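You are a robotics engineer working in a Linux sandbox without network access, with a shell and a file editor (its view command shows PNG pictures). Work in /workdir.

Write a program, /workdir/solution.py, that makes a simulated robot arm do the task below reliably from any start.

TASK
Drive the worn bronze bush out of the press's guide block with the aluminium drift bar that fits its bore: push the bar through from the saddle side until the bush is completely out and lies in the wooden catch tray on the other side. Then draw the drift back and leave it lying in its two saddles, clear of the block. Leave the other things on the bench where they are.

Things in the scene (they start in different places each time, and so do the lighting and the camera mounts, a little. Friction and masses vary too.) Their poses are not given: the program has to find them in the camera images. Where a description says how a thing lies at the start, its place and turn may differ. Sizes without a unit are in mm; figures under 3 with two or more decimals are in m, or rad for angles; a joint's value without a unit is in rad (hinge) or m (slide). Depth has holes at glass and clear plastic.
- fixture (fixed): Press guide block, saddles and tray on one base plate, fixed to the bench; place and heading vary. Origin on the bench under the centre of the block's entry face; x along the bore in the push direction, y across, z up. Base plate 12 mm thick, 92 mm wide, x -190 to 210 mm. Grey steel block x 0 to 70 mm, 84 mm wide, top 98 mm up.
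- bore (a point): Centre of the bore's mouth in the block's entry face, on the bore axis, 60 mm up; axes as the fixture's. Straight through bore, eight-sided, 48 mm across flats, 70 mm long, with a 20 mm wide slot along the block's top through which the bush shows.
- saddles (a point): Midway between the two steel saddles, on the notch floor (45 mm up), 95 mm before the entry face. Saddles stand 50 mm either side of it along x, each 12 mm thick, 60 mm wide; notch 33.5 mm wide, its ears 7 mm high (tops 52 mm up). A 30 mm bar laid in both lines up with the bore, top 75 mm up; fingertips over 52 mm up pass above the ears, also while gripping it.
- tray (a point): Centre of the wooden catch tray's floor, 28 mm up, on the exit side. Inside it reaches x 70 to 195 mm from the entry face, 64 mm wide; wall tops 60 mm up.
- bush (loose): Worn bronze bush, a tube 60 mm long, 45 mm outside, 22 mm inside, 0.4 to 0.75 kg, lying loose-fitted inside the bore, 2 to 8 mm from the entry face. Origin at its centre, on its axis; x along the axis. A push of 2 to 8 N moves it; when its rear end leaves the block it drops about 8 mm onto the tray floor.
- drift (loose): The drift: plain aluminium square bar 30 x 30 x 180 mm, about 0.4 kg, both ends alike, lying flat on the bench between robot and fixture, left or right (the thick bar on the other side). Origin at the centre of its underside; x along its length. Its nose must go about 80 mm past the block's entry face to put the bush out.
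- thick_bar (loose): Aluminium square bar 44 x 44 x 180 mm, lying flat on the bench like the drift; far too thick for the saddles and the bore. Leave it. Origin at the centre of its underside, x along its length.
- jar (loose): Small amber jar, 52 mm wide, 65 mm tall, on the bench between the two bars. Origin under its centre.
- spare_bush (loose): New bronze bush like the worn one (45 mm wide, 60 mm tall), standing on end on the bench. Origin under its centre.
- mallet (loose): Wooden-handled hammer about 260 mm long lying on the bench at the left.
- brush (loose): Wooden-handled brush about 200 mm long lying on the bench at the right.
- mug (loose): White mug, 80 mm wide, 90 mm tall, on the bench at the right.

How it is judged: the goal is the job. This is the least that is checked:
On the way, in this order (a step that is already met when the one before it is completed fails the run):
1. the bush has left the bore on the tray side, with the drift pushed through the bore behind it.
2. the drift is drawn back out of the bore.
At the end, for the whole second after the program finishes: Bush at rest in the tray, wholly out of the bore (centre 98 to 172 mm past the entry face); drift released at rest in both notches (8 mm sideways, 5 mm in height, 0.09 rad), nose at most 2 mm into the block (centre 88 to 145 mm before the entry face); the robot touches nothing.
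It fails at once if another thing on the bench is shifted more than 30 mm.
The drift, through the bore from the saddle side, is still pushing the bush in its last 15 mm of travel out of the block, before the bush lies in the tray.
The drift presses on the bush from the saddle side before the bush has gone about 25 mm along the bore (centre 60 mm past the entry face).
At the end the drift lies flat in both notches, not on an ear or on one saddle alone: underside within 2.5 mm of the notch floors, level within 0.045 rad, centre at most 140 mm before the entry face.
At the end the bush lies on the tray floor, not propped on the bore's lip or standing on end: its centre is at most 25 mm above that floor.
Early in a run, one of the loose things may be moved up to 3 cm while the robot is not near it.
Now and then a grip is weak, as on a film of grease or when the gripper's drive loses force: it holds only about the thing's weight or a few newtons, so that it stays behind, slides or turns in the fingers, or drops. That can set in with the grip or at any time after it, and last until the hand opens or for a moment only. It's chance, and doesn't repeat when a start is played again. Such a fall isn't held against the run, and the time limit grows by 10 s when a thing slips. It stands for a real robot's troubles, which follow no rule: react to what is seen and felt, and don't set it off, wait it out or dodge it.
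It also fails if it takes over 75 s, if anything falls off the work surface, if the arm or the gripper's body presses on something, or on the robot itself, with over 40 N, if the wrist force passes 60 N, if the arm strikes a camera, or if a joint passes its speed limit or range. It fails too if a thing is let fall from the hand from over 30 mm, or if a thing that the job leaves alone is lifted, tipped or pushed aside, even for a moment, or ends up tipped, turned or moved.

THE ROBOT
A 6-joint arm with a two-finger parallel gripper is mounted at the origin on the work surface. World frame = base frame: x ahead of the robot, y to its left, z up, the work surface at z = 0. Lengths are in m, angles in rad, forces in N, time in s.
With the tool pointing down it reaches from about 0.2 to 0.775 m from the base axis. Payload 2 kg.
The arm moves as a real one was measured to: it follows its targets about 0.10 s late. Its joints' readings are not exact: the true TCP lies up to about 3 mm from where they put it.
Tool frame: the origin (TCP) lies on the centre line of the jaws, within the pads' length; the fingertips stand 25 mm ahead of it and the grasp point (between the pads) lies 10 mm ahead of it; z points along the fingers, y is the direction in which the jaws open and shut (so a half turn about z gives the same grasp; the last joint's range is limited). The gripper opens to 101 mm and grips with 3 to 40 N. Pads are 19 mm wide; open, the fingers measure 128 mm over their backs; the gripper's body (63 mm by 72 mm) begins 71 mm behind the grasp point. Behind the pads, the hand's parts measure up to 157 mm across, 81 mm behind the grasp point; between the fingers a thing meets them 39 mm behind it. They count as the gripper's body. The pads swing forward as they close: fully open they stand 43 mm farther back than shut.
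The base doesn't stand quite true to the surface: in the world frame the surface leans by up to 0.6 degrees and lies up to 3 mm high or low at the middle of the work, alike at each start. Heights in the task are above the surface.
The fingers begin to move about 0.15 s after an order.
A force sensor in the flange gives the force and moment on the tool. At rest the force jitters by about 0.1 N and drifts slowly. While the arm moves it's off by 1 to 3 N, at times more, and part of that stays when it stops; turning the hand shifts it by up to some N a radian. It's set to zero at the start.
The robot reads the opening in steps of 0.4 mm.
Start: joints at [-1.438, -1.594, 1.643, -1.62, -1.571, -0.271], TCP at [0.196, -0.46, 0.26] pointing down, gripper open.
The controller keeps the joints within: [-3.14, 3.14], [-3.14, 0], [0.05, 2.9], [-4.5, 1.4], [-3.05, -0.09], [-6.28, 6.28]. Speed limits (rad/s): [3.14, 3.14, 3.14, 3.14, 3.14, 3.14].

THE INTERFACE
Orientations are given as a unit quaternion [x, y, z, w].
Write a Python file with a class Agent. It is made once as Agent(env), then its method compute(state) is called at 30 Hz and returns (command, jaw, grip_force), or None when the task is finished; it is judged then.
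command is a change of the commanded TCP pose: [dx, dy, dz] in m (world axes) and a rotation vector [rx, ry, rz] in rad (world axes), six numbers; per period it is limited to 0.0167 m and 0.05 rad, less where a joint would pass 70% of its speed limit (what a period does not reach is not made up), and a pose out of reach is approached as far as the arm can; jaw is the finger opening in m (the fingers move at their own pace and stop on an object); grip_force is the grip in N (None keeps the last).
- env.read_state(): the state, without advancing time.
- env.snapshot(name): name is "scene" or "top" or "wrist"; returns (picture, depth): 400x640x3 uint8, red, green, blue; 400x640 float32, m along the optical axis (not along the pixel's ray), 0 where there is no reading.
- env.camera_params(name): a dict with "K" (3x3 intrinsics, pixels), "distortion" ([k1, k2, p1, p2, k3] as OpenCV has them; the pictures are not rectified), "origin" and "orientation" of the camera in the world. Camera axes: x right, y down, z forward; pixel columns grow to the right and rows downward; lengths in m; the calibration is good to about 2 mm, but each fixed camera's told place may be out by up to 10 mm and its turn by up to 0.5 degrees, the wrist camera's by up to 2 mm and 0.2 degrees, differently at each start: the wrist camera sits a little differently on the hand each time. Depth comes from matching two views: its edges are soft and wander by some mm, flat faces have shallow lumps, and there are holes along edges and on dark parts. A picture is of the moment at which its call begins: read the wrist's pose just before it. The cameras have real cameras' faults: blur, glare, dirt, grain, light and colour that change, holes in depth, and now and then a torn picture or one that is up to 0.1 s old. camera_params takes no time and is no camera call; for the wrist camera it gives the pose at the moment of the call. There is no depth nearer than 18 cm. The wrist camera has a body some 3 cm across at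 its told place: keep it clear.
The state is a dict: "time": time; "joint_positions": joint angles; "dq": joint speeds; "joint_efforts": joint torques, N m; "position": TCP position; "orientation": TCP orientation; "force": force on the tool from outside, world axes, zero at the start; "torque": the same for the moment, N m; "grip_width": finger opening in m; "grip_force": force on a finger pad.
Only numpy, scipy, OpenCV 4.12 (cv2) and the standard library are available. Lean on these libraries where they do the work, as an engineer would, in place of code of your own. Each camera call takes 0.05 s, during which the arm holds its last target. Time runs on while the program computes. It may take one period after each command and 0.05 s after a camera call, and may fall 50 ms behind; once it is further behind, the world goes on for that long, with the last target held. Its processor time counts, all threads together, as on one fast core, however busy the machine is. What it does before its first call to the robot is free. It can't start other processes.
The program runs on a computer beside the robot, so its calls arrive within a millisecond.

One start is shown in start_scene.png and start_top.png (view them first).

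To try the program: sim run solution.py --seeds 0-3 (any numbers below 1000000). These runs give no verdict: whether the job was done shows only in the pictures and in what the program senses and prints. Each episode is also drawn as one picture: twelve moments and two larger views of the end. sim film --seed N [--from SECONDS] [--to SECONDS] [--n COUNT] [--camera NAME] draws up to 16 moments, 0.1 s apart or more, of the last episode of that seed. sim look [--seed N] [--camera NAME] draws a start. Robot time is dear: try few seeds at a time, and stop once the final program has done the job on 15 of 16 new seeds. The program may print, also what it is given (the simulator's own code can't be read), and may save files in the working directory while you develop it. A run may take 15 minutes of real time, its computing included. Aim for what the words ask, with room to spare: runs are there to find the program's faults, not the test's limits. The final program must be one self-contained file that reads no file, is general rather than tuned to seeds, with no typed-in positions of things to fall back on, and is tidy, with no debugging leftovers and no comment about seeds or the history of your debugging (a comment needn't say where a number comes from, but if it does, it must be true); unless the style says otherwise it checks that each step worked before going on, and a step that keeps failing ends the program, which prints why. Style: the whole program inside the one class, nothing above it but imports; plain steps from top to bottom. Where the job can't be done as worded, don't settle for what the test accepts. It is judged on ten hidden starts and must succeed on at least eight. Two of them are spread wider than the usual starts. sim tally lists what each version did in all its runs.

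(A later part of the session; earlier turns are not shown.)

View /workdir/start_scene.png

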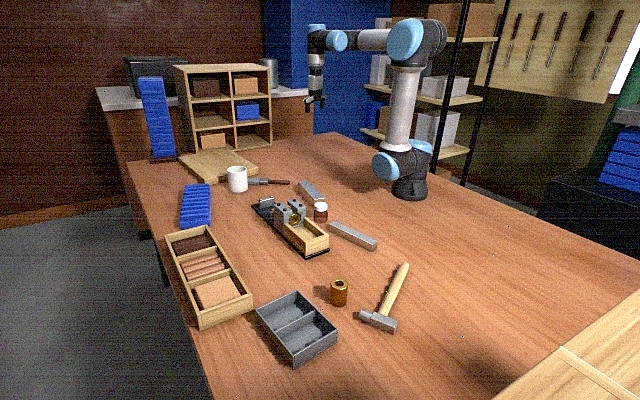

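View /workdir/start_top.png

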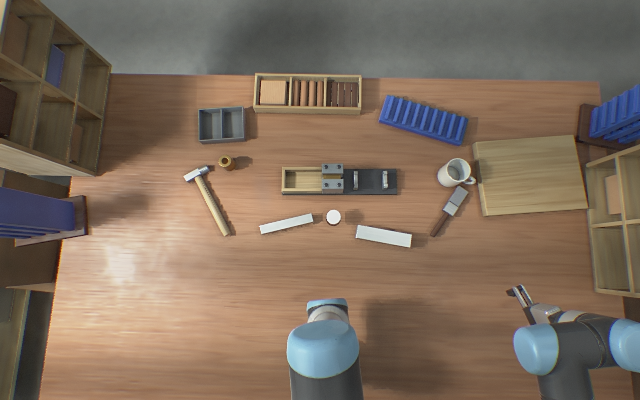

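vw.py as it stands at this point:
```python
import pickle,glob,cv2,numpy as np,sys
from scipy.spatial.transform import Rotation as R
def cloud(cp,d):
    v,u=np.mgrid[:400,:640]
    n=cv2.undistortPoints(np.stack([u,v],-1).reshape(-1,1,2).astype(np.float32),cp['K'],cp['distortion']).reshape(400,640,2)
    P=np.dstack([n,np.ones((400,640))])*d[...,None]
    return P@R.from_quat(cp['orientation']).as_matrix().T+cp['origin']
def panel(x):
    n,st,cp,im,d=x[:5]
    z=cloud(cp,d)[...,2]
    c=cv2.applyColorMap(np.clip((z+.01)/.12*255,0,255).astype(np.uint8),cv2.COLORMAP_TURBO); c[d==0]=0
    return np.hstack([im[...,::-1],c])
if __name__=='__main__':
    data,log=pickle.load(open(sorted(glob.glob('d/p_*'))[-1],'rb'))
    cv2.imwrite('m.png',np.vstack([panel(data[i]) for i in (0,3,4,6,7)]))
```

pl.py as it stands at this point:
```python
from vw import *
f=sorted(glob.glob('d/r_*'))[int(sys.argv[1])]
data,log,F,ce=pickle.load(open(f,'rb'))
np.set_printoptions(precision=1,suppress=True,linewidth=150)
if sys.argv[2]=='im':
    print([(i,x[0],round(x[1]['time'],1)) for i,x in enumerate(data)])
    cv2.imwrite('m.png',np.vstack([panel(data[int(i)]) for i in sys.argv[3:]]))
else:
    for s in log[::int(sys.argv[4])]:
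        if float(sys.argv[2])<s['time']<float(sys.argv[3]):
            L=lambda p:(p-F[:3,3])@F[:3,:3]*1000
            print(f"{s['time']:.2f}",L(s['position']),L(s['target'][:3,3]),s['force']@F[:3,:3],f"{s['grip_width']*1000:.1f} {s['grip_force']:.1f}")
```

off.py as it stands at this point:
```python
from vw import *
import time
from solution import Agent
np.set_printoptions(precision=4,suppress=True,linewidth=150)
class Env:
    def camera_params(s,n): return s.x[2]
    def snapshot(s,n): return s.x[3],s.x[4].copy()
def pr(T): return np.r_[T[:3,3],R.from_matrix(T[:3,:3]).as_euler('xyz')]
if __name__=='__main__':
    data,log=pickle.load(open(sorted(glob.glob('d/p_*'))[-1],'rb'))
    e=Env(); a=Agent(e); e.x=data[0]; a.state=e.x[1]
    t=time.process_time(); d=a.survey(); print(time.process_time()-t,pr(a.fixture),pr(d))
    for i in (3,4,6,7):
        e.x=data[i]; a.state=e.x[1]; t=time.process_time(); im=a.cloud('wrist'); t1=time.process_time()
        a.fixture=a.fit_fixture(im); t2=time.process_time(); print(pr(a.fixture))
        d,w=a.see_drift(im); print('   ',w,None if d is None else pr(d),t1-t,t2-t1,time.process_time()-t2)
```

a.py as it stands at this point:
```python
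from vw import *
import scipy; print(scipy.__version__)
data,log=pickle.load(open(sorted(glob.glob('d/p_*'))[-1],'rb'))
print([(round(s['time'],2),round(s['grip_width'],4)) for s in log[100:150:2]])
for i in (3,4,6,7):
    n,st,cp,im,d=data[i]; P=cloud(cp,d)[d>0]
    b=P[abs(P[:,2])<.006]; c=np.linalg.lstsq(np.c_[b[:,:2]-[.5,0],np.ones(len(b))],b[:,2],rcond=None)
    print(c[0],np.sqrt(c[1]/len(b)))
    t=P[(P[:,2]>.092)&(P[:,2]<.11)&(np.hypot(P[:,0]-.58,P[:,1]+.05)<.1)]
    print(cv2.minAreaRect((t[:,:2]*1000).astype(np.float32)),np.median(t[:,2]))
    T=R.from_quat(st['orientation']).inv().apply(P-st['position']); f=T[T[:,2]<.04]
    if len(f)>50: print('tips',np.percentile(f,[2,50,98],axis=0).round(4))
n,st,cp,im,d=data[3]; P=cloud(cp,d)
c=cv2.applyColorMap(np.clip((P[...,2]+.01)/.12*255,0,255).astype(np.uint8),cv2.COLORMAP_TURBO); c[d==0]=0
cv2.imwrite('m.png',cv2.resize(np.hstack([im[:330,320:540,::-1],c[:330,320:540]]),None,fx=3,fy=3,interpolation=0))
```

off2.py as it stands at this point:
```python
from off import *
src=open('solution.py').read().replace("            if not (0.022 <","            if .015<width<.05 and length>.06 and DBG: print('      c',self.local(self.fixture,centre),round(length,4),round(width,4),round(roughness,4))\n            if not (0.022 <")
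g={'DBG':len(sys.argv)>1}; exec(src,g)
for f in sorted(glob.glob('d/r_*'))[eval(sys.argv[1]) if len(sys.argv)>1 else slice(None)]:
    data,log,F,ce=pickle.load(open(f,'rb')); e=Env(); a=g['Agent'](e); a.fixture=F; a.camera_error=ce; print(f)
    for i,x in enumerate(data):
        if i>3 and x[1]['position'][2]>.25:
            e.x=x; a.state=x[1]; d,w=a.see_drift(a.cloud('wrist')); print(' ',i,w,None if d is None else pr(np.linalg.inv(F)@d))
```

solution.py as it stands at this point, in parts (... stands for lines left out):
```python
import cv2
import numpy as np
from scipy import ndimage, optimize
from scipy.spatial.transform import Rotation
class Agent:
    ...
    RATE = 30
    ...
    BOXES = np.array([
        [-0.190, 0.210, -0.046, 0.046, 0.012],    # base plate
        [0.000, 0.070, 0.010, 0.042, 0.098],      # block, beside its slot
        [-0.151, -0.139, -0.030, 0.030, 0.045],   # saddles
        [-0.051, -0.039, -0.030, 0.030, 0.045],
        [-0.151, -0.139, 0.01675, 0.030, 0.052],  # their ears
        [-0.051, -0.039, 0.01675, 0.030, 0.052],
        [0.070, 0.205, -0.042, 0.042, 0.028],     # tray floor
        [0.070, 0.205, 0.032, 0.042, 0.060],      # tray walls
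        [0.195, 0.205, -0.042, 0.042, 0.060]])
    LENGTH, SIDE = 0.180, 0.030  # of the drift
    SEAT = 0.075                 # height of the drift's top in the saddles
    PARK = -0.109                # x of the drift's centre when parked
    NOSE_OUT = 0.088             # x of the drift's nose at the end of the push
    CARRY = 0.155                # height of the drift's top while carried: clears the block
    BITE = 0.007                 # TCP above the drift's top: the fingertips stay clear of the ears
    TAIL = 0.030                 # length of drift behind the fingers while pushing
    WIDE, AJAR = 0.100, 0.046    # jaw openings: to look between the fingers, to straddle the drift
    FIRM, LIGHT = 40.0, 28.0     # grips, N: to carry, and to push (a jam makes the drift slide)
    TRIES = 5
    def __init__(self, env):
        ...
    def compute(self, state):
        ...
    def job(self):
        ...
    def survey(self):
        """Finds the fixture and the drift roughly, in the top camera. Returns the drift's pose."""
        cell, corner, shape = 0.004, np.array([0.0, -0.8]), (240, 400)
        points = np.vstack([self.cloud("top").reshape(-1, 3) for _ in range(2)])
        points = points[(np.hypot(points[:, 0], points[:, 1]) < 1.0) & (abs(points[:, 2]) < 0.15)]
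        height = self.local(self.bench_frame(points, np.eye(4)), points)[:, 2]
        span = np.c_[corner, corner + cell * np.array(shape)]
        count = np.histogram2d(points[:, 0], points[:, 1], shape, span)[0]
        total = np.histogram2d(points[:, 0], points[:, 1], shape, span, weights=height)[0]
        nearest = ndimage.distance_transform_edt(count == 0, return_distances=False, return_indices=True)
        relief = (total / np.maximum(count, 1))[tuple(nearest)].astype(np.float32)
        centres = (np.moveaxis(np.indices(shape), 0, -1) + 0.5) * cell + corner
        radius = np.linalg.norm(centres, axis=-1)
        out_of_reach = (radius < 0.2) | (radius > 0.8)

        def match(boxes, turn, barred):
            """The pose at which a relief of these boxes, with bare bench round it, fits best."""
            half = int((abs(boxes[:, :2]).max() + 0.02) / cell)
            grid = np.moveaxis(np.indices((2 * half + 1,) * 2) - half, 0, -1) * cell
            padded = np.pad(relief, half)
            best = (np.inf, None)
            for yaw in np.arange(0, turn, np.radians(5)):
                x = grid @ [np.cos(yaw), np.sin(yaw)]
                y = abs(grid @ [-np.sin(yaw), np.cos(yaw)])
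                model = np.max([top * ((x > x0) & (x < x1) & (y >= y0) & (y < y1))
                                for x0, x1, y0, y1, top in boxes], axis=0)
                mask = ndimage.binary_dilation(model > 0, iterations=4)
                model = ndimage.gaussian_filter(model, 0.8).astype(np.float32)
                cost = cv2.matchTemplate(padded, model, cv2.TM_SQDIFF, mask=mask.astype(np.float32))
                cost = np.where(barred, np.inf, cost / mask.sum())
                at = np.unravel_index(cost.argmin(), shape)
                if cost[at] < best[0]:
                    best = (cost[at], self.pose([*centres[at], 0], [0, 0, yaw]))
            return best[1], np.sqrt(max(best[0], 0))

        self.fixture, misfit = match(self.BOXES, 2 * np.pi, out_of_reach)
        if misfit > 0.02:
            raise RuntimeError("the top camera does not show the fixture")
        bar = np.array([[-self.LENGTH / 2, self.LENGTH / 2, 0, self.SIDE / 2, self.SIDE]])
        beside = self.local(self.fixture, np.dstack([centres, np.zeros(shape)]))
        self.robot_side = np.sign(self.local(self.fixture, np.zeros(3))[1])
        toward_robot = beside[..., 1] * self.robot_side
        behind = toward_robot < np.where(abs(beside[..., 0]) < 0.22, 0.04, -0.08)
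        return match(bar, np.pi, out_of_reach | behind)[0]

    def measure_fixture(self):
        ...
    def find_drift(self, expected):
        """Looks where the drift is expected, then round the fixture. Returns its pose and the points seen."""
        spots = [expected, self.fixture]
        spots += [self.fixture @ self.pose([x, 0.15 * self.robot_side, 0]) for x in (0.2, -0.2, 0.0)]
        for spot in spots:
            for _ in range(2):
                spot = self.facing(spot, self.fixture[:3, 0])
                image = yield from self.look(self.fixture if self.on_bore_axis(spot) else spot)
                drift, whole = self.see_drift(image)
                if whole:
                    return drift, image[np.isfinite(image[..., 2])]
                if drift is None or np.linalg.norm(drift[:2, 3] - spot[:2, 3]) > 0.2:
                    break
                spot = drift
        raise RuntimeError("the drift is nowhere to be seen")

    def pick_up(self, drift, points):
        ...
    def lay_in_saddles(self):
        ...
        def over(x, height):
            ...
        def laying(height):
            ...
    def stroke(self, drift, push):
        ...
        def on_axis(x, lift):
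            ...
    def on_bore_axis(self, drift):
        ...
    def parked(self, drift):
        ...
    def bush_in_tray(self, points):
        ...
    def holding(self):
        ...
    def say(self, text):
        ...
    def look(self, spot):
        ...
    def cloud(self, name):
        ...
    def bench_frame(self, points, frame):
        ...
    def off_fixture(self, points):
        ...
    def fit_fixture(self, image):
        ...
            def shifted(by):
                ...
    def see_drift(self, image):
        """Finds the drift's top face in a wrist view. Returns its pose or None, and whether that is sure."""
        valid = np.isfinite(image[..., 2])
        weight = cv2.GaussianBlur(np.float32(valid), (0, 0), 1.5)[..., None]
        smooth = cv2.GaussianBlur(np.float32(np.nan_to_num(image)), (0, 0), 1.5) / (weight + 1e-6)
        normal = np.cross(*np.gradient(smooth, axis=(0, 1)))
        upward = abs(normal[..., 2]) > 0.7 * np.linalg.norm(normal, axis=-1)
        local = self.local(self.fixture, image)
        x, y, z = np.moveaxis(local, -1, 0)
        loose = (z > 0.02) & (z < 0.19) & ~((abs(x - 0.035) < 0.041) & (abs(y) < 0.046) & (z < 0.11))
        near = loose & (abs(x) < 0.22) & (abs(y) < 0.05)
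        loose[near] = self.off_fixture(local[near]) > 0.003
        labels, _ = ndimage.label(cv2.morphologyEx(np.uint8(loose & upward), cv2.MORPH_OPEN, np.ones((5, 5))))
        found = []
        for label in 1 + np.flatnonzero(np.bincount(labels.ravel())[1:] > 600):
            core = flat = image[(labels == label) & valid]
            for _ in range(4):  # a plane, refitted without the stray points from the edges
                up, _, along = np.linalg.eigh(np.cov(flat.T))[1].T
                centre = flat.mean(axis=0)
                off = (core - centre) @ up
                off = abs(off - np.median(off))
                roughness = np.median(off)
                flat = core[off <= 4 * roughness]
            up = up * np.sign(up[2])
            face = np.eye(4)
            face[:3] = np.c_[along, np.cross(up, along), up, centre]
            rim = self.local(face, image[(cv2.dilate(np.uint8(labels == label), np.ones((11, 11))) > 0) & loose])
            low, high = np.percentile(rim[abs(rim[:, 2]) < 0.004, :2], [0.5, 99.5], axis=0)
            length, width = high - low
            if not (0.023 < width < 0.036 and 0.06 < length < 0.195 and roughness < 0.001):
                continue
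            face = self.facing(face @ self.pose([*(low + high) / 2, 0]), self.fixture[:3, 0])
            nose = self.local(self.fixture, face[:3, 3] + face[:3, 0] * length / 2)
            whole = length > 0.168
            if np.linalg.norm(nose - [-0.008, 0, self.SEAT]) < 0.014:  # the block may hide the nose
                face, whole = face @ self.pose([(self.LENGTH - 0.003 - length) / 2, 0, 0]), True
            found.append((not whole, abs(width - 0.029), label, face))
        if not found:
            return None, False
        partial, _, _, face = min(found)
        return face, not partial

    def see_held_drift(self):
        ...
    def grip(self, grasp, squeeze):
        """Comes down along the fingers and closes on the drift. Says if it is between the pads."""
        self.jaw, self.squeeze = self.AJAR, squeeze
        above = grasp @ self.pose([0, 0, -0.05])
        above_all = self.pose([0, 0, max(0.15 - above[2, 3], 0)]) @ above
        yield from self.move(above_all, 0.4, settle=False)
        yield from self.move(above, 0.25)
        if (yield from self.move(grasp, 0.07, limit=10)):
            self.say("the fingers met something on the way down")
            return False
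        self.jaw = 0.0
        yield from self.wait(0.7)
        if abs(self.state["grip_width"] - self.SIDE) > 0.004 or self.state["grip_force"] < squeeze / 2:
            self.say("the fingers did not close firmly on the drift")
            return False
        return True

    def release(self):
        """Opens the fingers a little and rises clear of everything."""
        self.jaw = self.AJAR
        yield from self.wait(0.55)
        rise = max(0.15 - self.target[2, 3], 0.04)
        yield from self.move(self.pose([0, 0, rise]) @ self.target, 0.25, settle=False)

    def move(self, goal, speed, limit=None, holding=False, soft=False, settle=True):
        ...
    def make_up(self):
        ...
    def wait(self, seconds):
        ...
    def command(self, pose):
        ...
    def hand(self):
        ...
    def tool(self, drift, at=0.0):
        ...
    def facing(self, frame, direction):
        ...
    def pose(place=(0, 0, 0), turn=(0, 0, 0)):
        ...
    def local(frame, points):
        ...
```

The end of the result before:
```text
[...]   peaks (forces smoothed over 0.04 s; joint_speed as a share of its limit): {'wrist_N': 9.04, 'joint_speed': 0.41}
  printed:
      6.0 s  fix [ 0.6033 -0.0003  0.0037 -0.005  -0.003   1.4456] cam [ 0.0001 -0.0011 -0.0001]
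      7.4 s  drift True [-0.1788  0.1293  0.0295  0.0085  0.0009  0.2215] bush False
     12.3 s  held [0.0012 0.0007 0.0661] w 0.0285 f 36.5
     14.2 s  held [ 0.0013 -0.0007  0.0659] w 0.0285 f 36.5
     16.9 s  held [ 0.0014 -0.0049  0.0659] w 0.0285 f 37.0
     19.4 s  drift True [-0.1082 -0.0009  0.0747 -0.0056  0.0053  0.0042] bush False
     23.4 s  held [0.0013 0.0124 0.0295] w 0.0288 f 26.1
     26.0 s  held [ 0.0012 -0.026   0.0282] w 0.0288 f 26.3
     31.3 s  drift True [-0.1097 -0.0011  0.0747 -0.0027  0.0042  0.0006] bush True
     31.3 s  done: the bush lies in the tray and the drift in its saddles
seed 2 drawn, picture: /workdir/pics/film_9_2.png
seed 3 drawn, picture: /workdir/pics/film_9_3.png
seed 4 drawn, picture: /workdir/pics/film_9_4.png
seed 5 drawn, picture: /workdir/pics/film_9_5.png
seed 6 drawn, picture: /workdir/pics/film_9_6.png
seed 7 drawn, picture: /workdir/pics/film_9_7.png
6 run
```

```bash
cd /workdir; cat > ls.py <<'E'
from vw import *
for i,f in enumerate(sorted(glob.glob('d/r_*'))):
    data,log,F,ce=pickle.load(open(f,'rb')); print(i,f,F[:2,3].round(3),round(log[-1]['time'],1))
E
python3 ls.py; for i in 2 3 4 5 6 7; do python3 - $i <<'E'
from vw import *
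import subprocess
i=sys.argv[1]
data,log,F,ce=pickle.load(open(sorted(glob.glob('d/r_*'))[int(i)],'rb'))
if abs(F[0,3]-.631)<.001:
    print(subprocess.run(f"python3 off2.py 'slice({i},{int(i)+1})' | grep -v ' -0\\.[23]'; python3 pl.py {i} 10.5 13.2 3; python3 pl.py {i} 17.5 19 3; python3 pl.py {i} 24 27 3; python3 pl.py {i} im 8 9",shell=True,capture_output=True,text=True).stdout)
if abs(F[0,3]-.6546)<.001:
    print(subprocess.run(f"python3 pl.py {i} 23.4 24.8 2",shell=True,capture_output=True,text=True).stdout)
E
done
```

View /workdir/m.png

```text
0 d/r_17992232058.pk [0.55 0.12] 32.6
1 d/r_17992232115.pk [ 0.592 -0.104] 38.4
2 d/r_17992234224.pk [ 0.579 -0.004] 33.2
3 d/r_17992234236.pk [0.634 0.046] 33.0
4 d/r_17992234263.pk [ 0.631 -0.097] 33.5
5 d/r_17992234303.pk [0.655 0.081] 38.9
6 d/r_17992234632.pk [ 0.563 -0.112] 32.4
7 d/r_17992234643.pk [ 0.603 -0.   ] 31.3
d/r_17992234263.pk
  4 True [ 0.3397  0.1018  0.029   0.0164 -0.0021  0.0781]
  9 True [-0.1087 -0.0004  0.0751  0.0027  0.0007 -0.0081]
  12 True [-0.1102 -0.001   0.0751 -0.0047  0.0015 -0.0059]
10.55 [339.7 101.7  39.2] [339.7 101.7  36. ] [-1.   1.6 -0.4] 46.0 0.0
10.65 [339.7 101.8  36.3] [339.7 101.7  36. ] [-1.2  1.9 -0.7] 46.0 0.0
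10.75 [339.7 101.8  36. ] [339.7 101.7  36. ] [-1.5  1.4 -0.3] 46.0 0.0
10.85 [339.7 101.7  36. ] [339.7 101.7  36. ] [-1.5  1.3 -0.2] 46.0 0.0
10.95 [339.7 101.7  36. ] [339.7 101.7  36. ] [-1.2  1.6 -0.3] 46.0 0.0
11.05 [339.7 101.7  36. ] [339.7 101.7  36. ] [-1.3  1.4 -0.1] 36.9 0.0
11.15 [339.8 101.5  36.3] [339.7 101.7  36. ] [-1.6  2.2  3.2] 28.5 36.9
11.25 [339.8 101.5  36.3] [339.7 101.7  36. ] [-1.3  2.4  4.3] 28.5 37.0
11.35 [339.8 101.5  36.3] [339.7 101.7  36. ] [-1.2  2.3  4.2] 28.5 37.0
11.45 [339.8 101.5  36.3] [339.7 101.7  36. ] [-1.1  2.2  4.3] 28.5 37.0
11.55 [339.8 101.5  36.3] [339.7 101.7  36.2] [-1.5  2.3  4.1] 28.5 37.0
11.65 [339.7 101.6  36.4] [339.7 101.7  39.5] [-1.2  0.7 -2.8] 28.5 36.3
11.75 [339.6 102.2  38.5] [339.7 101.6  48.9] [-1.4  1.4 -6.5] 28.5 36.7
11.85 [339.6 102.2  46.5] [339.8 101.6  62.7] [-1.1  1.2 -6.8] 28.5 36.7
11.95 [339.7 102.   59.2] [339.8 101.5  77.3] [-0.9  0.8 -6.1] 28.1 43.9
12.05 [339.8 101.8  73.7] [339.8 101.4  91.9] [-1.7  1.6 -5.7] 28.1 43.9
12.15 [339.8 101.6  88.3] [339.9 101.3 106.4] [-1.5  1.6 -5.1] 28.1 43.9
12.25 [339.8 101.6 102.9] [339.9 101.2 121. ] [-1.3  1.5 -4.6] 28.1 43.9
12.35 [339.9 101.4 117.5] [339.9 101.1 135.6] [-1.   1.5 -5.3] 28.1 43.9
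12.45 [339.9 101.4 132. ] [340.  101.1 149.4] [-1.4  1.2 -5.6] 28.1 43.9
12.55 [339.9 101.2 145.9] [340.  101.  158.8] [-1.5  1.7 -4.6] 28.1 43.9
12.65 [340.  101.1 156.3] [340.  101.  162.1] [-1.7  1.6 -4.3] 28.1 43.9
12.75 [340.  101.1 161. ] [340.  101.  162.3] [-1.7  1.6 -4.7] 28.1 43.9
12.85 [340.  101.2 161.9] [340.  101.  162.3] [-1.3  1.7 -5.2] 28.1 43.9
12.95 [339.9 101.2 161.9] [340.  101.  162.3] [-1.1  1.6 -5.5] 28.1 43.9
13.10 [339.9 101.2 161.9] [338.8 100.4 162.3] [-1.1  1.9 -5.2] 28.1 43.9
17.55 [-108.8    0.3   93.8] [-109.     0.    92.8] [-1.3  1.7 -4.7] 28.1 43.9
17.65 [-108.8    0.3   92.6] [-109.     0.    91.7] [-1.3  1.2 -4.6] 28.1 43.9
17.75 [-108.8    0.3   91.4] [-109.     0.    90.5] [-1.3  1.3 -4.4] 28.1 43.9
17.85 [-108.8    0.3   90.2] [-109.     0.    89.3] [-0.6  1.5 -4.3] 28.1 43.9
17.95 [-108.8    0.3   89. ] [-109.     0.    88.1] [-1.   1.6 -4.5] 28.1 43.9
18.05 [-108.8    0.3   87.9] [-109.     0.    86.9] [-1.4  1.8 -4.7] 28.1 43.9
18.15 [-108.8    0.3   86.7] [-109.     0.    85.8] [-1.7  1.3 -4.2] 28.1 43.9
18.25 [-109.     0.    86.1] [-108.9    0.2   86.1] [-0.7  2.6  6. ] 28.1 45.1
18.35 [-109.     0.1   86.1] [-108.9    0.2   86.1] [-1.7  0.7  0.2] 28.1 44.4
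18.45 [-108.9    0.1   86.1] [-108.9    0.2   86.1] [-1.7  0.6 -0.2] 28.1 44.4
18.60 [-109.     0.1   86.2] [-108.9    0.2   86.1] [-1.9  0.7 -0.1] 28.1 44.4
18.70 [-108.9    0.2   86. ] [-108.9    0.2   86.1] [-1.2  1.6  0.1] 33.2 0.0
18.80 [-108.9    0.2   86.1] [-108.9    0.2   86.1] [-1.2  1.6  0.3] 45.3 0.0
18.90 [-108.9    0.2   86.1] [-108.9    0.2   86.1] [-1.5  1.3  0.2] 46.0 0.0
24.10 [-168.7   -0.    96. ] [-168.7    0.    87.7] [-0.8  1.4  0.2] 46.0 0.0
24.20 [-168.7    0.    89.2] [-168.7    0.    82.6] [-1.1  1.4 -0. ] 46.0 0.0
24.30 [-168.7    0.1   83.8] [-168.7    0.    82. ] [-0.9  1.7 -0.3] 46.0 0.0
24.40 [-168.7    0.1   82.1] [-168.7    0.    82. ] [-1.   1.6 -0.1] 46.0 0.0
24.50 [-168.7    0.    82. ] [-168.7    0.    82. ] [-1.   1.5  0.1] 46.0 0.0
24.60 [-168.7    0.    82. ] [-168.7    0.    82. ] [-1.1  1.4  0.1] 46.0 0.0
24.70 [-168.7    0.    82. ] [-168.7    0.    82. ] [-1.1  1.3  0. ] 44.9 0.0
24.80 [-168.7    0.    82. ] [-168.7    0.    82. ] [-1.2  1.5 -0.1] 32.5 0.0
24.90 [-168.8   -0.1   82.2] [-168.7    0.    82. ] [-1.   1.8  2.1] 28.8 27.2
25.00 [-168.8   -0.1   82.2] [-168.7    0.    82. ] [-1.3  1.8  2. ] 28.8 27.2
25.10 [-168.8   -0.1   82.1] [-168.7    0.    82. ] [-1.2  1.5  1.2] 29.6 15.8
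25.20 [-168.8   -0.1   82.1] [-168.7    0.    82. ] [-1.2  1.7  1.1] 29.6 15.2
25.30 [-168.8   -0.1   82.1] [-168.7    0.    82.4] [-1.2  1.6  0.8] 29.6 15.1
25.40 [-168.7    0.1   82.2] [-168.7    0.    83. ] [-1.1  1.5 -1.2] 29.6 14.9
25.50 [-168.7    0.1   82.7] [-168.7    0.    83. ] [-1.2  1.8 -1.3] 29.6 14.6
25.60 [-168.7    0.    82.9] [-168.7    0.    83. ] [-1.3  1.5 -1.5] 29.6 14.6
25.70 [-168.7    0.    82.9] [-168.6    0.    83. ] [-1.3  1.4 -1.4] 29.6 14.6
25.85 [-168.6    0.1   82.9] [-166.2    0.    83. ] [-2.2  1.4 -1.1] 29.6 14.6
25.95 [-166.8    0.1   82.9] [-161.3    0.    83. ] [-2.4  1.3 -1.6] 29.6 14.6
26.05 [-162.4    0.1   82.8] [-156.4    0.    83. ] [-2.3  1.5 -1.7] 29.6 14.6
26.15 [-157.5    0.1   82.9] [-151.5    0.    83. ] [-1.5  0.9 -1.3] 29.6 14.5
26.25 [-152.6    0.1   82.9] [-146.6    0.    83. ] [-2.   1.5 -1.3] 29.6 14.5
26.35 [-147.7    0.1   82.9] [-141.6    0.    83. ] [-2.   1.4 -1.4] 29.6 14.5
26.45 [-143.2   -0.    83.2] [-136.7    0.    83. ] [-3.7  2.3 -1.6] 28.8 25.9
26.55 [-138.1    0.    83.1] [-131.8    0.    83. ] [-4.   1.5 -0.4] 28.8 26.1
26.65 [-133.2    0.    83.1] [-126.9    0.    83. ] [-3.9  1.7 -0.8] 28.8 26.1
26.75 [-128.3    0.    83.1] [-121.9    0.    83. ] [-3.8  1.3 -0.7] 28.8 26.1
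26.85 [-123.3    0.    83.1] [-117.    0.   83.] [-3.7  1.2 -0.8] 28.8 26.1
26.95 [-118.4    0.    83.1] [-112.1    0.    83. ] [-3.7  1.2 -0.5] 28.8 26.1
[(0, 'top', 0.0), (1, 'top', 0.1), (2, 'wrist', 3.2), (3, 'wrist', 6.3), (4, 'wrist', 8.0), (5, 'wrist', 13.0), (6, 'wrist', 15.9), (7, 'wrist', 18.4), (8, 'wrist', 20.9), (9, 'wrist', 21.7), (10, 'wrist', 25.7), (11, 'wrist', 28.3), (12, 'wrist', 33.5)]

23.46 [-168.5    0.1   85.2] [-168.5    0.    82. ] [ 2.1 -4.  -0. ] 46.0 0.0
23.52 [-168.5    0.1   82.8] [-168.5    0.    82. ] [ 2.3 -4.1 -0.1] 46.0 0.0
23.59 [-168.5    0.1   82.1] [-168.5    0.    82. ] [ 2.3 -4.2  0.2] 46.0 0.0
23.66 [-168.5    0.    82. ] [-168.5    0.    82. ] [ 2.2 -4.   0.2] 46.0 0.0
23.73 [-168.5    0.    82. ] [-168.5    0.    82. ] [ 2.1 -4.1  0.3] 46.0 0.0
23.79 [-168.5    0.    82. ] [-168.5    0.    82. ] [ 2.  -4.   0.2] 46.0 0.0
23.86 [-168.5    0.    82. ] [-168.5    0.    82. ] [ 2.2 -4.1  0.3] 46.0 0.0
23.93 [-168.5    0.    82. ] [-168.5    0.    82. ] [ 2.3 -4.1  0.2] 40.9 0.0
23.99 [-168.5    0.    82. ] [-168.5    0.    82. ] [ 2.2 -4.2 -0.2] 32.5 0.0
24.06 [-168.5   -0.1   82.2] [-168.5    0.    82. ] [ 2. -4.  3.] 29.2 26.9
24.12 [-168.6   -0.1   82.2] [-168.5    0.    82. ] [ 2.3 -3.9  2.8] 29.2 26.9
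24.19 [-168.6   -0.1   82.2] [-168.5    0.    82. ] [ 2.  -4.1  2.7] 29.2 26.9
24.26 [-168.5   -0.1   82.1] [-168.5    0.    82. ] [ 2.1 -4.3  0.3] 29.6 12.9
24.32 [-168.5   -0.1   82.1] [-168.5    0.    82. ] [ 2.1 -4.4  1.3] 29.6 10.4
24.39 [-168.5   -0.1   82.1] [-168.5    0.    82. ] [ 2.  -4.3  1.1] 29.6 10.2
24.46 [-168.5   -0.1   82.1] [-168.5    0.    82. ] [ 2.3 -4.3  1.3] 29.6 10.2
24.52 [-168.5   -0.1   82.1] [-168.5    0.    82. ] [ 2.2 -4.2  1.4] 29.6 10.2
24.59 [-168.5   -0.1   82.1] [-168.5    0.    82. ] [ 2.2 -4.2  0.3] 30.7 0.0
24.66 [-168.5   -0.    82. ] [-168.5    0.    82. ] [ 2.3 -4.2  0.5] 39.1 0.0
24.73 [-168.5    0.    82. ] [-168.5    0.    82. ] [ 2.2 -4.3  0.3] 45.6 0.0
24.79 [-168.5    0.    82. ] [-168.5    0.    82. ] [ 2.3 -4.5  0.5] 46.0 0.0
```

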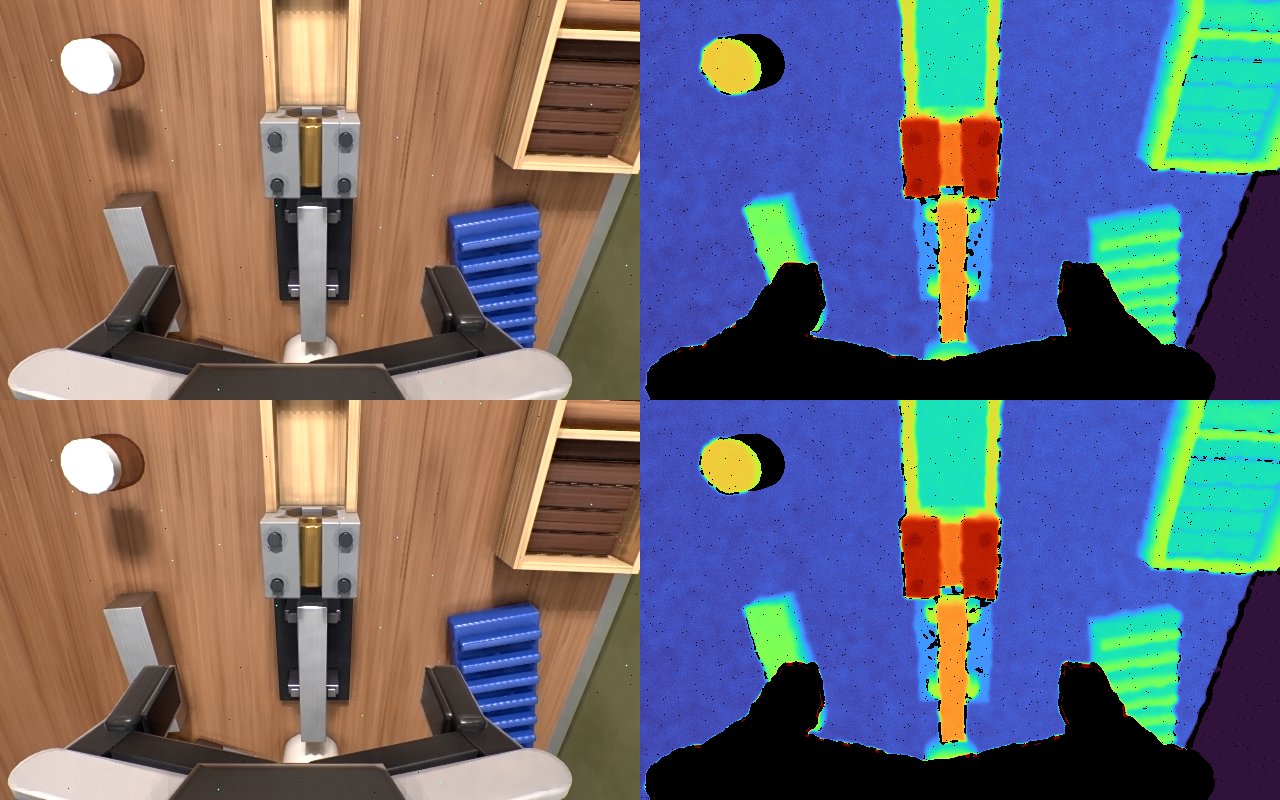

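```bash
cd /workdir; sed -i 's/if .015<width<.05 and length>.06 and DBG/if abs(self.local(self.fixture,centre)[1])<.2 and DBG/' off2.py; python3 off2.py 'slice(4,5)'
```

```text
d/r_17992234263.pk
  4 True [ 0.3397  0.1018  0.029   0.0164 -0.0021  0.0781]
  8 False [ 0.1531 -0.2651  0.0304  0.0708  0.0025  1.4762]
  9 True [-0.1087 -0.0004  0.0751  0.0027  0.0007 -0.0081]
  12 True [-0.1102 -0.001   0.0751 -0.0047  0.0015 -0.0059]
```

```bash
cd /workdir; sed -i "s/            if not (0.022 </            if not (0.023 </g" off2.py; python3 off2.py 'slice(4,5)'
```

```text
d/r_17992234263.pk
      c [ 0.4296 -0.0596  0.0585] 0.0423 0.0411 0.0003
      c [0.3484 0.1024 0.029 ] 0.1768 0.0282 0.0003
  4 True [ 0.3397  0.1018  0.029   0.0164 -0.0021  0.0781]
      c [0.1126 0.195  0.0653] 0.0434 0.0423 0.0003
      c [-0.1053 -0.0007  0.0734] 0.2391 0.044 0.0056
  8 False [ 0.1531 -0.2651  0.0304  0.0708  0.0025  1.4762]
      c [0.1125 0.1958 0.0653] 0.0451 0.0417 0.0003
      c [-0.0981 -0.0004  0.0751] 0.1771 0.0287 0.0004
  9 True [-0.1087 -0.0004  0.0751  0.0027  0.0007 -0.0081]
      c [ 0.1162 -0.0003  0.0702] 0.0585 0.0299 0.0011
      c [0.1123 0.1954 0.0653] 0.0454 0.0419 0.0003
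      c [-0.099  -0.0012  0.0751] 0.179 0.0291 0.0003
  12 True [-0.1102 -0.001   0.0751 -0.0047  0.0015 -0.0059]
```

```bash
cd /workdir; cat > ed.py <<'E'
s=open('solution.py').read()
def rep(a,b):
    global s
    assert s.count(a)==1,(s.count(a),a); s=s.replace(a,b)
rep("""        upward = abs(normal[..., 2]) > 0.7 * np.linalg.norm(normal, axis=-1)
""","""        normal /= np.linalg.norm(normal, axis=-1, keepdims=True) + 1e-12
        upward = (abs(normal[..., 2]) > 0.7) & (weight[..., 0] > 0.7)
""")
a=s.index("            core = flat = image[(labels"); b=s.index("            low, high = np.percentile")
s=s[:a]+'''            patch = (labels == label) & valid
            core, up = image[patch], np.median(normal[patch], axis=0)
            for _ in range(4):  # a plane, fitted without the stray points from the edges
                off = abs(core @ up - np.median(core @ up))
                roughness = np.median(off)
                flat = off <= 4 * roughness
                up, _, along = np.linalg.eigh(np.cov(core[flat].T))[1].T
            up = up * np.sign(up[2])
            face = np.eye(4)
            face[:3] = np.c_[along, np.cross(up, along), up, core[flat].mean(axis=0)]
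            patch[patch] = flat
            rim = self.local(face, image[(cv2.dilate(np.uint8(patch), np.ones((11, 11))) > 0) & loose])
'''+s[b:]
rep("patch[patch] = flat","patch[np.nonzero(patch)] = flat")
a=s.index("        self.jaw = 0.0\n"); b=s.index("    def release")
s=s[:a]+'''        for _ in range(2):
            self.jaw = 0.0
            yield from self.wait(0.7)
            if abs(self.state["grip_width"] - self.SIDE) < 0.004 and self.state["grip_force"] > squeeze / 2:
                return True
            self.say("the fingers did not close firmly on the drift")
            self.jaw = self.AJAR
            yield from self.wait(0.55)
        return False

'''+s[b:]
open('solution.py','w').write(s)
E
python3 ed.py; python3 off2.py 'slice(None)' | grep -v 'c \['
cat > fault.py <<'E'

Hooked = Agent
class Agent(Hooked):
    n=0; t0=None; fired=False; pushed=False
    def measure_fixture(s):
        yield from super().measure_fixture()
        if 'ear' in MODE: s.off_axis=0.003
    def compute(s,st):
        r=super().compute(st)
        if r is None or not hasattr(s,'robot_side'): return r
        c,j,f=r; p=s.local(s.fixture,st['position']); hold=s.jaw==0 and s.holding()
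        if 'drop' in MODE and not s.fired and hold and p[2]>.15 and COND(p):
            s.fired=True; s.t0=st['time']; s.say(f'INJECT drop at {p}')
        if s.t0 and st['time']<s.t0+.25: j=.036
        if 'push' in MODE and not s.pushed and s.squeeze==s.LIGHT and s.jaw==0 and p[0]>-.105 and p[2]<.09:
            j=.034
            if p[0]>-.085: s.pushed=True; s.say('INJECT push slip')
        if 'back' in MODE and s.n<2 and s.squeeze==s.LIGHT and s.jaw==0 and p[2]<.09 and c[0:3]@s.fixture[:3,0]<-1e-4:
            s.n=1; j=.034
        if s.n==1 and s.jaw>0: s.n=2
        return c,j,f
E
mk(){ (cat solution.py hooks.py; echo "MODE='$2'; COND=lambda p: $3"; cat fault.py) > $1; }
mk f1.py "drop" "abs(p[1])<.004 and p[0]<.06"; mk f2.py "ear push" False; mk f3.py "drop back" "p[1]<.04"
sim run f1.py --seeds 5; sim run f2.py --seeds 8;  sim run f3.py --seeds 1
```

```text
d/r_17992232058.pk
seed 5: ran (41.98 s, 0.91 s of it while the program computed)
  peaks (forces smoothed over 0.04 s; joint_speed as a share of its limit): {'wrist_N': 7.69, 'joint_speed': 0.46}
  printed:
      6.1 s  fix [ 0.5791 -0.0043  0.0011 -0.005  -0.0028  1.4703] cam [0.0016 0.0001 0.0001]
      7.6 s  drift True [ 0.2648  0.2228  0.0292  0.0043  0.0031 -0.2439] bush False
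     12.6 s  held [0.001  0.0043 0.0633] w 0.0285 f 36.5
     14.7 s  INJECT drop at [0.0541 0.0001 0.1617]
     15.5 s  the drift dropped on the way
     16.5 s  drift True [-0.0644  0.0001  0.0883 -0.0116 -0.6114  0.3255] bush False
     21.4 s  held [0.0001 0.0052 0.0629] w 0.0288 f 36.4
     23.0 s  held [0.0002 0.0038 0.0617] w 0.0285 f 36.5
     26.1 s  held [0.0003 0.0011 0.0623] w 0.0285 f 37.0
     28.6 s  drift True [-0.1065 -0.0006  0.0746 -0.0037 -0.0011  0.0132] bush False
     32.7 s  held [0.0005 0.0046 0.031 ] w 0.0292 f 26.4
     35.2 s  held [0.0004 0.0014 0.0315] w 0.0292 f 26.2
     40.6 s  drift True [-0.1081 -0.0006  0.0745  0.0054 -0.0005 -0.0021] bush True
     40.6 s  done: the bush lies in the tray and the drift in its saddles
seed 5 drawn, picture: /workdir/pics/film_10_5.png
1 run
seed 8: ran (43.8 s, 0.72 s of it while the program computed)
  peaks (forces smoothed over 0.04 s; joint_speed as a share of its limit): {'wrist_N': 7.52, 'joint_speed': 0.41}
  printed:
      6.1 s  fix [ 0.6306  0.1     0.0028 -0.0056 -0.0011  1.7145] cam [-0.0006 -0.0008  0.0001]
      7.4 s  drift True [ 0.1341  0.1451  0.0293 -0.0008 -0.0014 -0.1627] bush False
     12.3 s  held [0.0003 0.0037 0.0649] w 0.0285 f 36.6
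     14.9 s  held [ 0.0005 -0.0008  0.0639] w 0.0285 f 36.6
     16.9 s  held [0.0005 0.0035 0.0648] w 0.0285 f 37.1
     16.9 s  the drift stops 6.7 mm above the notch floors
     18.6 s  held [0.0005 0.002  0.0648] w 0.0285 f 37.1
     18.6 s  the drift stops 6.7 mm above the notch floors
     21.0 s  held [0.0005 0.0006 0.0642] w 0.0285 f 37.1
     23.4 s  drift True [-0.1076  0.0006  0.0748  0.0022 -0.0021  0.0143] bush False
     27.5 s  held [0.0001 0.0183 0.0313] w 0.0288 f 26.5
     29.4 s  INJECT push slip
     30.1 s  held [ 0.     -0.035   0.0522] w 0.0288 f 27.5
     30.1 s  the drift slid in the fingers during the push
     32.4 s  drift True [-0.0267  0.0004  0.0742  0.0315  0.0444 -0.0121] bush False
     36.2 s  held [0.0002 0.0223 0.0285] w 0.0288 f 26.7
     37.2 s  held [0.0003 0.004  0.0294] w 0.0288 f 26.6
     42.5 s  drift True [-0.1036  0.0006  0.0747  0.0143 -0.0019  0.0106] bush True
     42.5 s  done: the bush lies in the tray and the drift in its saddles
seed 8 drawn, picture: /workdir/pics/film_11_8.png
1 run
seed 1: ran (45.74 s, 0.91 s of it while the program computed)
  peaks (forces smoothed over 0.04 s; joint_speed as a share of its limit): {'wrist_N': 8.21, 'joint_speed': 0.41}
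  printed:
      6.3 s  fix [ 0.5502  0.1198  0.0012 -0.0053 -0.0009  1.7936] cam [-0.0011 -0.0016 -0.    ]
      7.7 s  drift True [-0.234   0.1104  0.0298 -0.0069 -0.003   0.3361] bush False
     12.7 s  held [-0.0003 -0.0033  0.0639] w 0.0285 f 36.6
     13.4 s  INJECT drop at [-0.1537  0.0394  0.1619]
     14.2 s  the drift dropped on the way
     15.3 s  drift True [-0.1005 -0.0012  0.0749  0.0061  0.0012  0.0062] bush False
     19.1 s  held [0.     0.0195 0.0302] w 0.0292 f 22.7
     21.6 s  held [0.0007 0.0045 0.0653] w 0.0292 f 22.6
     21.6 s  the drift slid in the fingers during the push
     23.9 s  drift True [-0.0843  0.0001  0.0751 -0.0058  0.0018 -0.0012] bush False
     27.9 s  held [-0.0003  0.0086  0.0301] w 0.0292 f 26.1
     30.1 s  held [-0.0003 -0.0048  0.0298] w 0.0292 f 26.0
     35.4 s  drift True [-0.0038 -0.0012  0.0734  0.0065  0.041  -0.0188] bush True
     44.3 s  drift True [-0.1087  0.0008  0.0749 -0.0081  0.0017  0.017 ] bush True
     44.3 s  done: the bush lies in the tray and the drift in its saddles
seed 1 drawn, picture: /workdir/pics/film_12_1.png
1 run
Traceback (most recent call last):
  File "/workdir/off2.py", line 8, in <module>
    e.x=x; a.state=x[1]; d,w=a.see_drift(a.cloud('wrist')); print(' ',i,w,None if d is None else pr(np.linalg.inv(F)@d))
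                             ~~~~~~~~~~~^^^^^^^^^^^^^^^^^^
  File "<string>", line 375, in see_drift
NameError: name 'centre' is not defined
```

```bash
cd /workdir; sed -i 's/self.local(self.fixture,centre)/self.local(self.fixture,face[:3,3])/g' off2.py; python3 off2.py | grep -v pk | cut -c1-75 | awk '{print $2}' | sort | uniq -c
cat > off3.py <<'E'
from off import *
src=open('solution.py').read().replace("""        return match(bar, np.pi, out_of_reach | behind)[0]""","""        a,c=match(bar, np.pi, out_of_reach | behind)
        b,c2=match(bar, np.pi, out_of_reach | behind | (np.linalg.norm(centres-a[:2,3],axis=-1)<.1))
        f1=self.fixture; f2,m2=match(self.BOXES,2*np.pi,out_of_reach| (np.linalg.norm(centres-f1[:2,3],axis=-1)<.1))
        print('fix',round(misfit,4),round(m2,4),'drift',round(c,4),round(c2,4),a[:2,3],b[:2,3])""")
g={}; exec(src,g)
for f in sorted(glob.glob('d/r_*')):
    data,log,F,ce=pickle.load(open(f,'rb')); e=Env(); a=g['Agent'](e); e.x=data[0]; a.survey()
E
python3 off3.py; sim film --seed 5 --from 14.5 --to 24 --n 12
```

```text
     40 True
fix 0.0158 0.0223 drift 0.0047 0.0077 [ 0.47  -0.114] [0.474 0.45 ]
fix 0.0156 0.0225 drift 0.005 0.0084 [0.526 0.098] [0.422 0.434]
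fix 0.0174 0.0222 drift 0.0056 0.0081 [0.414 0.266] [0.446 0.426]
fix 0.0171 0.0224 drift 0.0046 0.0082 [0.442 0.218] [0.49  0.378]
fix 0.0166 0.0222 drift 0.0055 0.0075 [0.498 0.238] [0.466 0.406]
fix 0.0174 0.0223 drift 0.0055 0.0078 [ 0.41 -0.21] [0.41  0.418]
fix 0.0157 0.0221 drift 0.0053 0.0078 [0.434 0.138] [0.498 0.414]
fix 0.0182 0.0213 drift 0.0064 0.0087 [ 0.466 -0.158] [0.426 0.43 ]
fix 0.0174 0.0222 drift 0.0056 0.0081 [0.414 0.266] [0.446 0.426]
fix 0.0161 0.0218 drift 0.0049 0.0089 [0.454 0.206] [0.41  0.374]
fix 0.0158 0.0223 drift 0.0047 0.0077 [ 0.47  -0.114] [0.474 0.45 ]
picture: /workdir/pics/part_0_5.png
```

View /workdir/pics/part_0_5.png

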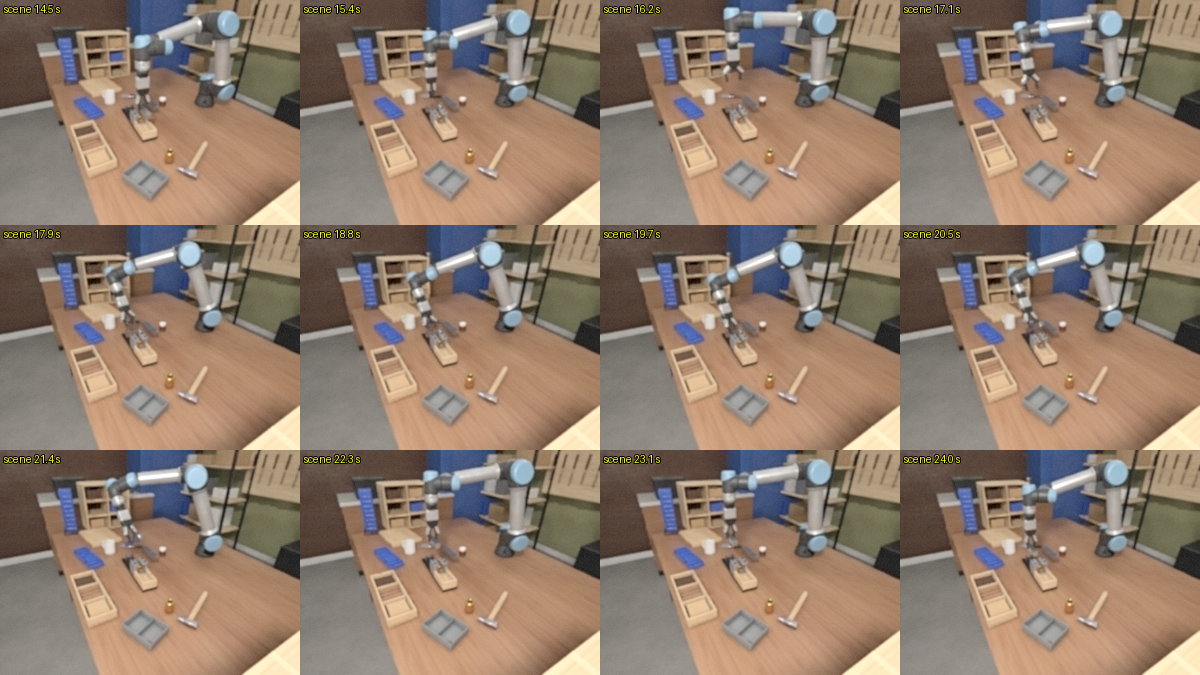

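```bash
cd /workdir; cat > ed.py <<'E'
s=open('solution.py').read()
def rep(a,b):
    global s
    assert s.count(a)==1,(s.count(a),a); s=s.replace(a,b)
rep("""        self.fixture, misfit = match(self.BOXES, 2 * np.pi, out_of_reach)
""","""        with_bush = np.vstack([self.BOXES, [0.005, 0.065, 0, 0.010, 0.082]])
        self.fixture, misfit = match(with_bush, 2 * np.pi, out_of_reach)
""")
open('solution.py','w').write(s)
E
python3 ed.py; sed -i 's/match(self.BOXES,2/match(with_bush,2/' off3.py; python3 off3.py; cat > a.py <<'E'
from off import *
src=open('solution.py').read().replace("        centres = (np","        self.relief=relief\n        centres = (np")
g={}; exec(src,g); o=[]
for f in sorted(glob.glob('d/r_*'))[6:8]:
    data,log,F,ce=pickle.load(open(f,'rb')); e=Env(); a=g['Agent'](e); e.x=data[0]; a.survey(); print(pr(a.fixture),pr(F))
    o.append(cv2.applyColorMap(np.clip((a.relief[70:220,80:320]+.01)/.12*255,0,255).astype(np.uint8),cv2.COLORMAP_TURBO))
cv2.imwrite('m.png',cv2.resize(np.vstack(o),None,fx=4,fy=4,interpolation=0))
E
python3 a.py
```

View /workdir/m.png

```text
fix 0.0126 0.0238 drift 0.0047 0.0077 [ 0.47  -0.114] [0.474 0.45 ]
fix 0.0124 0.0238 drift 0.005 0.0084 [0.526 0.098] [0.422 0.434]
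fix 0.0145 0.0236 drift 0.0056 0.0081 [0.414 0.266] [0.446 0.426]
fix 0.0138 0.0238 drift 0.0046 0.0082 [0.442 0.218] [0.49  0.378]
fix 0.0137 0.0234 drift 0.0055 0.0075 [0.498 0.238] [0.466 0.406]
fix 0.0145 0.0231 drift 0.0055 0.0078 [ 0.41 -0.21] [0.41  0.418]
fix 0.0126 0.0234 drift 0.0053 0.0078 [0.434 0.138] [0.498 0.414]
fix 0.0153 0.022 drift 0.0064 0.0087 [ 0.466 -0.158] [0.426 0.43 ]
fix 0.0145 0.0236 drift 0.0056 0.0081 [0.414 0.266] [0.446 0.426]
fix 0.0131 0.0234 drift 0.0049 0.0089 [0.454 0.206] [0.41  0.374]
fix 0.0126 0.0238 drift 0.0047 0.0077 [ 0.47  -0.114] [0.474 0.45 ]
[ 0.57   -0.122   0.      0.      0.      1.5708] [ 0.5632 -0.112   0.0006 -0.0056 -0.0028  1.5159]
[ 0.606  -0.002   0.      0.      0.      1.3963] [ 0.6033 -0.0003  0.0037 -0.005  -0.003   1.4456]
```

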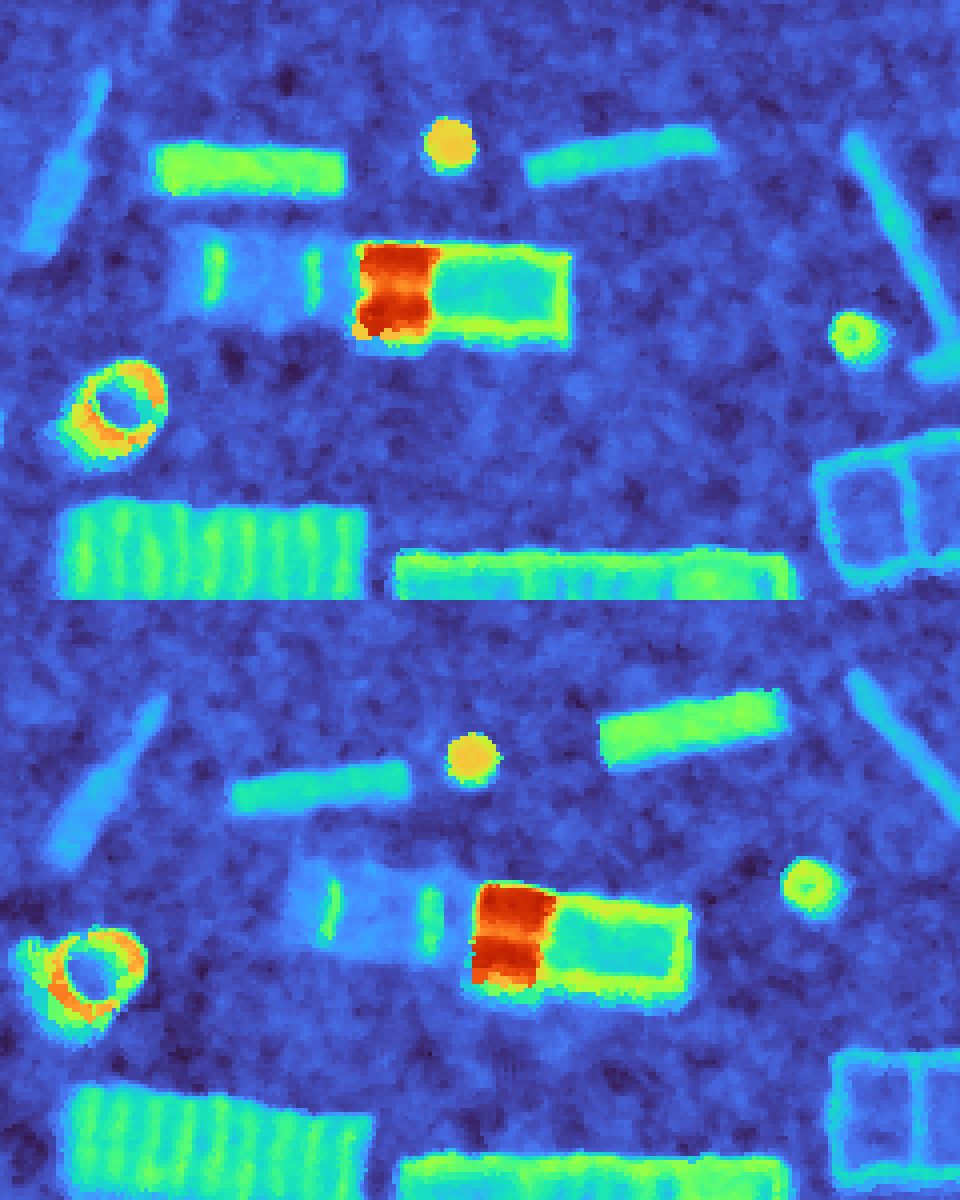

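```bash
cd /workdir; cat > ed.py <<'E'
s=open('solution.py').read()
def rep(a,b):
    global s
    assert s.count(a)==1,(s.count(a),a); s=s.replace(a,b)
rep("""        relief = (total / np.maximum(count, 1))[tuple(nearest)].astype(np.float32)
""","""        relief = ndimage.gaussian_filter(np.float32(total / np.maximum(count, 1))[tuple(nearest)], 1.0)
""")
rep("gaussian_filter(model, 0.8)","gaussian_filter(model, 1.6)")
rep("np.radians(5)","np.radians(4)")
open('solution.py','w').write(s)
E
python3 ed.py; python3 off3.py; python3 off2.py 'slice(None)' | grep -A0 'c \[' | awk '{n=NF; if ($(n-2)>0.1) print}' | sort -k1,1 | tr -d '[]' | awk '$4<0.04 {print}'
cat > a.py <<'E'
from off import *
rng=np.random.default_rng(0)
for f in sorted(glob.glob('d/r_*'))[:8]:
    data,log,F,ce=pickle.load(open(f,'rb')); e=Env(); a=Agent(e); e.x=data[2]; a.state=e.x[1]; im=a.cloud('wrist')
    a.fixture=F; ref,sh=a.fit_fixture(im); o=[]
    for k in range(6):
        a.fixture=F@a.pose([*rng.choice([-.02,.02],2),0],[0,0,rng.choice([-.08,.08])]); G,s2=a.fit_fixture(im)
        o.append(np.linalg.norm((G-ref)[:3,3])*1000)
    print(round(sh,2),np.round(o,1))
E
python3 a.py
```

```text
fix 0.0092 0.0213 drift 0.0031 0.0061 [ 0.466 -0.11 ] [0.474 0.45 ]
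fix 0.0096 0.0213 drift 0.0035 0.0065 [0.53  0.102] [0.422 0.434]
fix 0.0112 0.0211 drift 0.0042 0.0066 [0.414 0.266] [0.446 0.426]
fix 0.0108 0.0213 drift 0.0029 0.0063 [0.442 0.218] [0.49  0.378]
fix 0.0102 0.0209 drift 0.0039 0.006 [0.498 0.238] [0.47  0.406]
fix 0.0111 0.0205 drift 0.0042 0.0059 [ 0.41 -0.21] [0.41  0.418]
fix 0.0098 0.0209 drift 0.0037 0.0059 [0.434 0.138] [0.498 0.414]
fix 0.0122 0.0195 drift 0.0046 0.0072 [ 0.47  -0.162] [0.434 0.434]
fix 0.0112 0.0211 drift 0.0042 0.0066 [0.414 0.266] [0.446 0.426]
fix 0.0102 0.0209 drift 0.0031 0.007 [0.454 0.202] [0.41  0.374]
fix 0.0092 0.0213 drift 0.0031 0.0061 [ 0.466 -0.11 ] [0.474 0.45 ]
      c -0.2273  0.112   0.0299 0.1773 0.0275 0.0003
0.92 [0.1 0.1 0.1 0.1 0.1 0.1]
0.91 [0.2 0.2 0.1 0.1 0.  0.1]
0.93 [0.1 0.1 0.1 0.2 0.2 0.1]
0.92 [0.1 0.  0.  0.2 0.  0.2]
0.92 [0.2 0.1 0.1 0.5 0.1 0.4]
0.92 [0.1 0.  0.1 0.2 0.2 0.2]
0.92 [0.1 0.4 0.2 0.4 0.1 0.4]
0.92 [0.3 0.1 0.1 0.  0.1 0.3]
awk: cmd. line:1: (FILENAME=- FNR=4) fatal: attempt to access field -1
```

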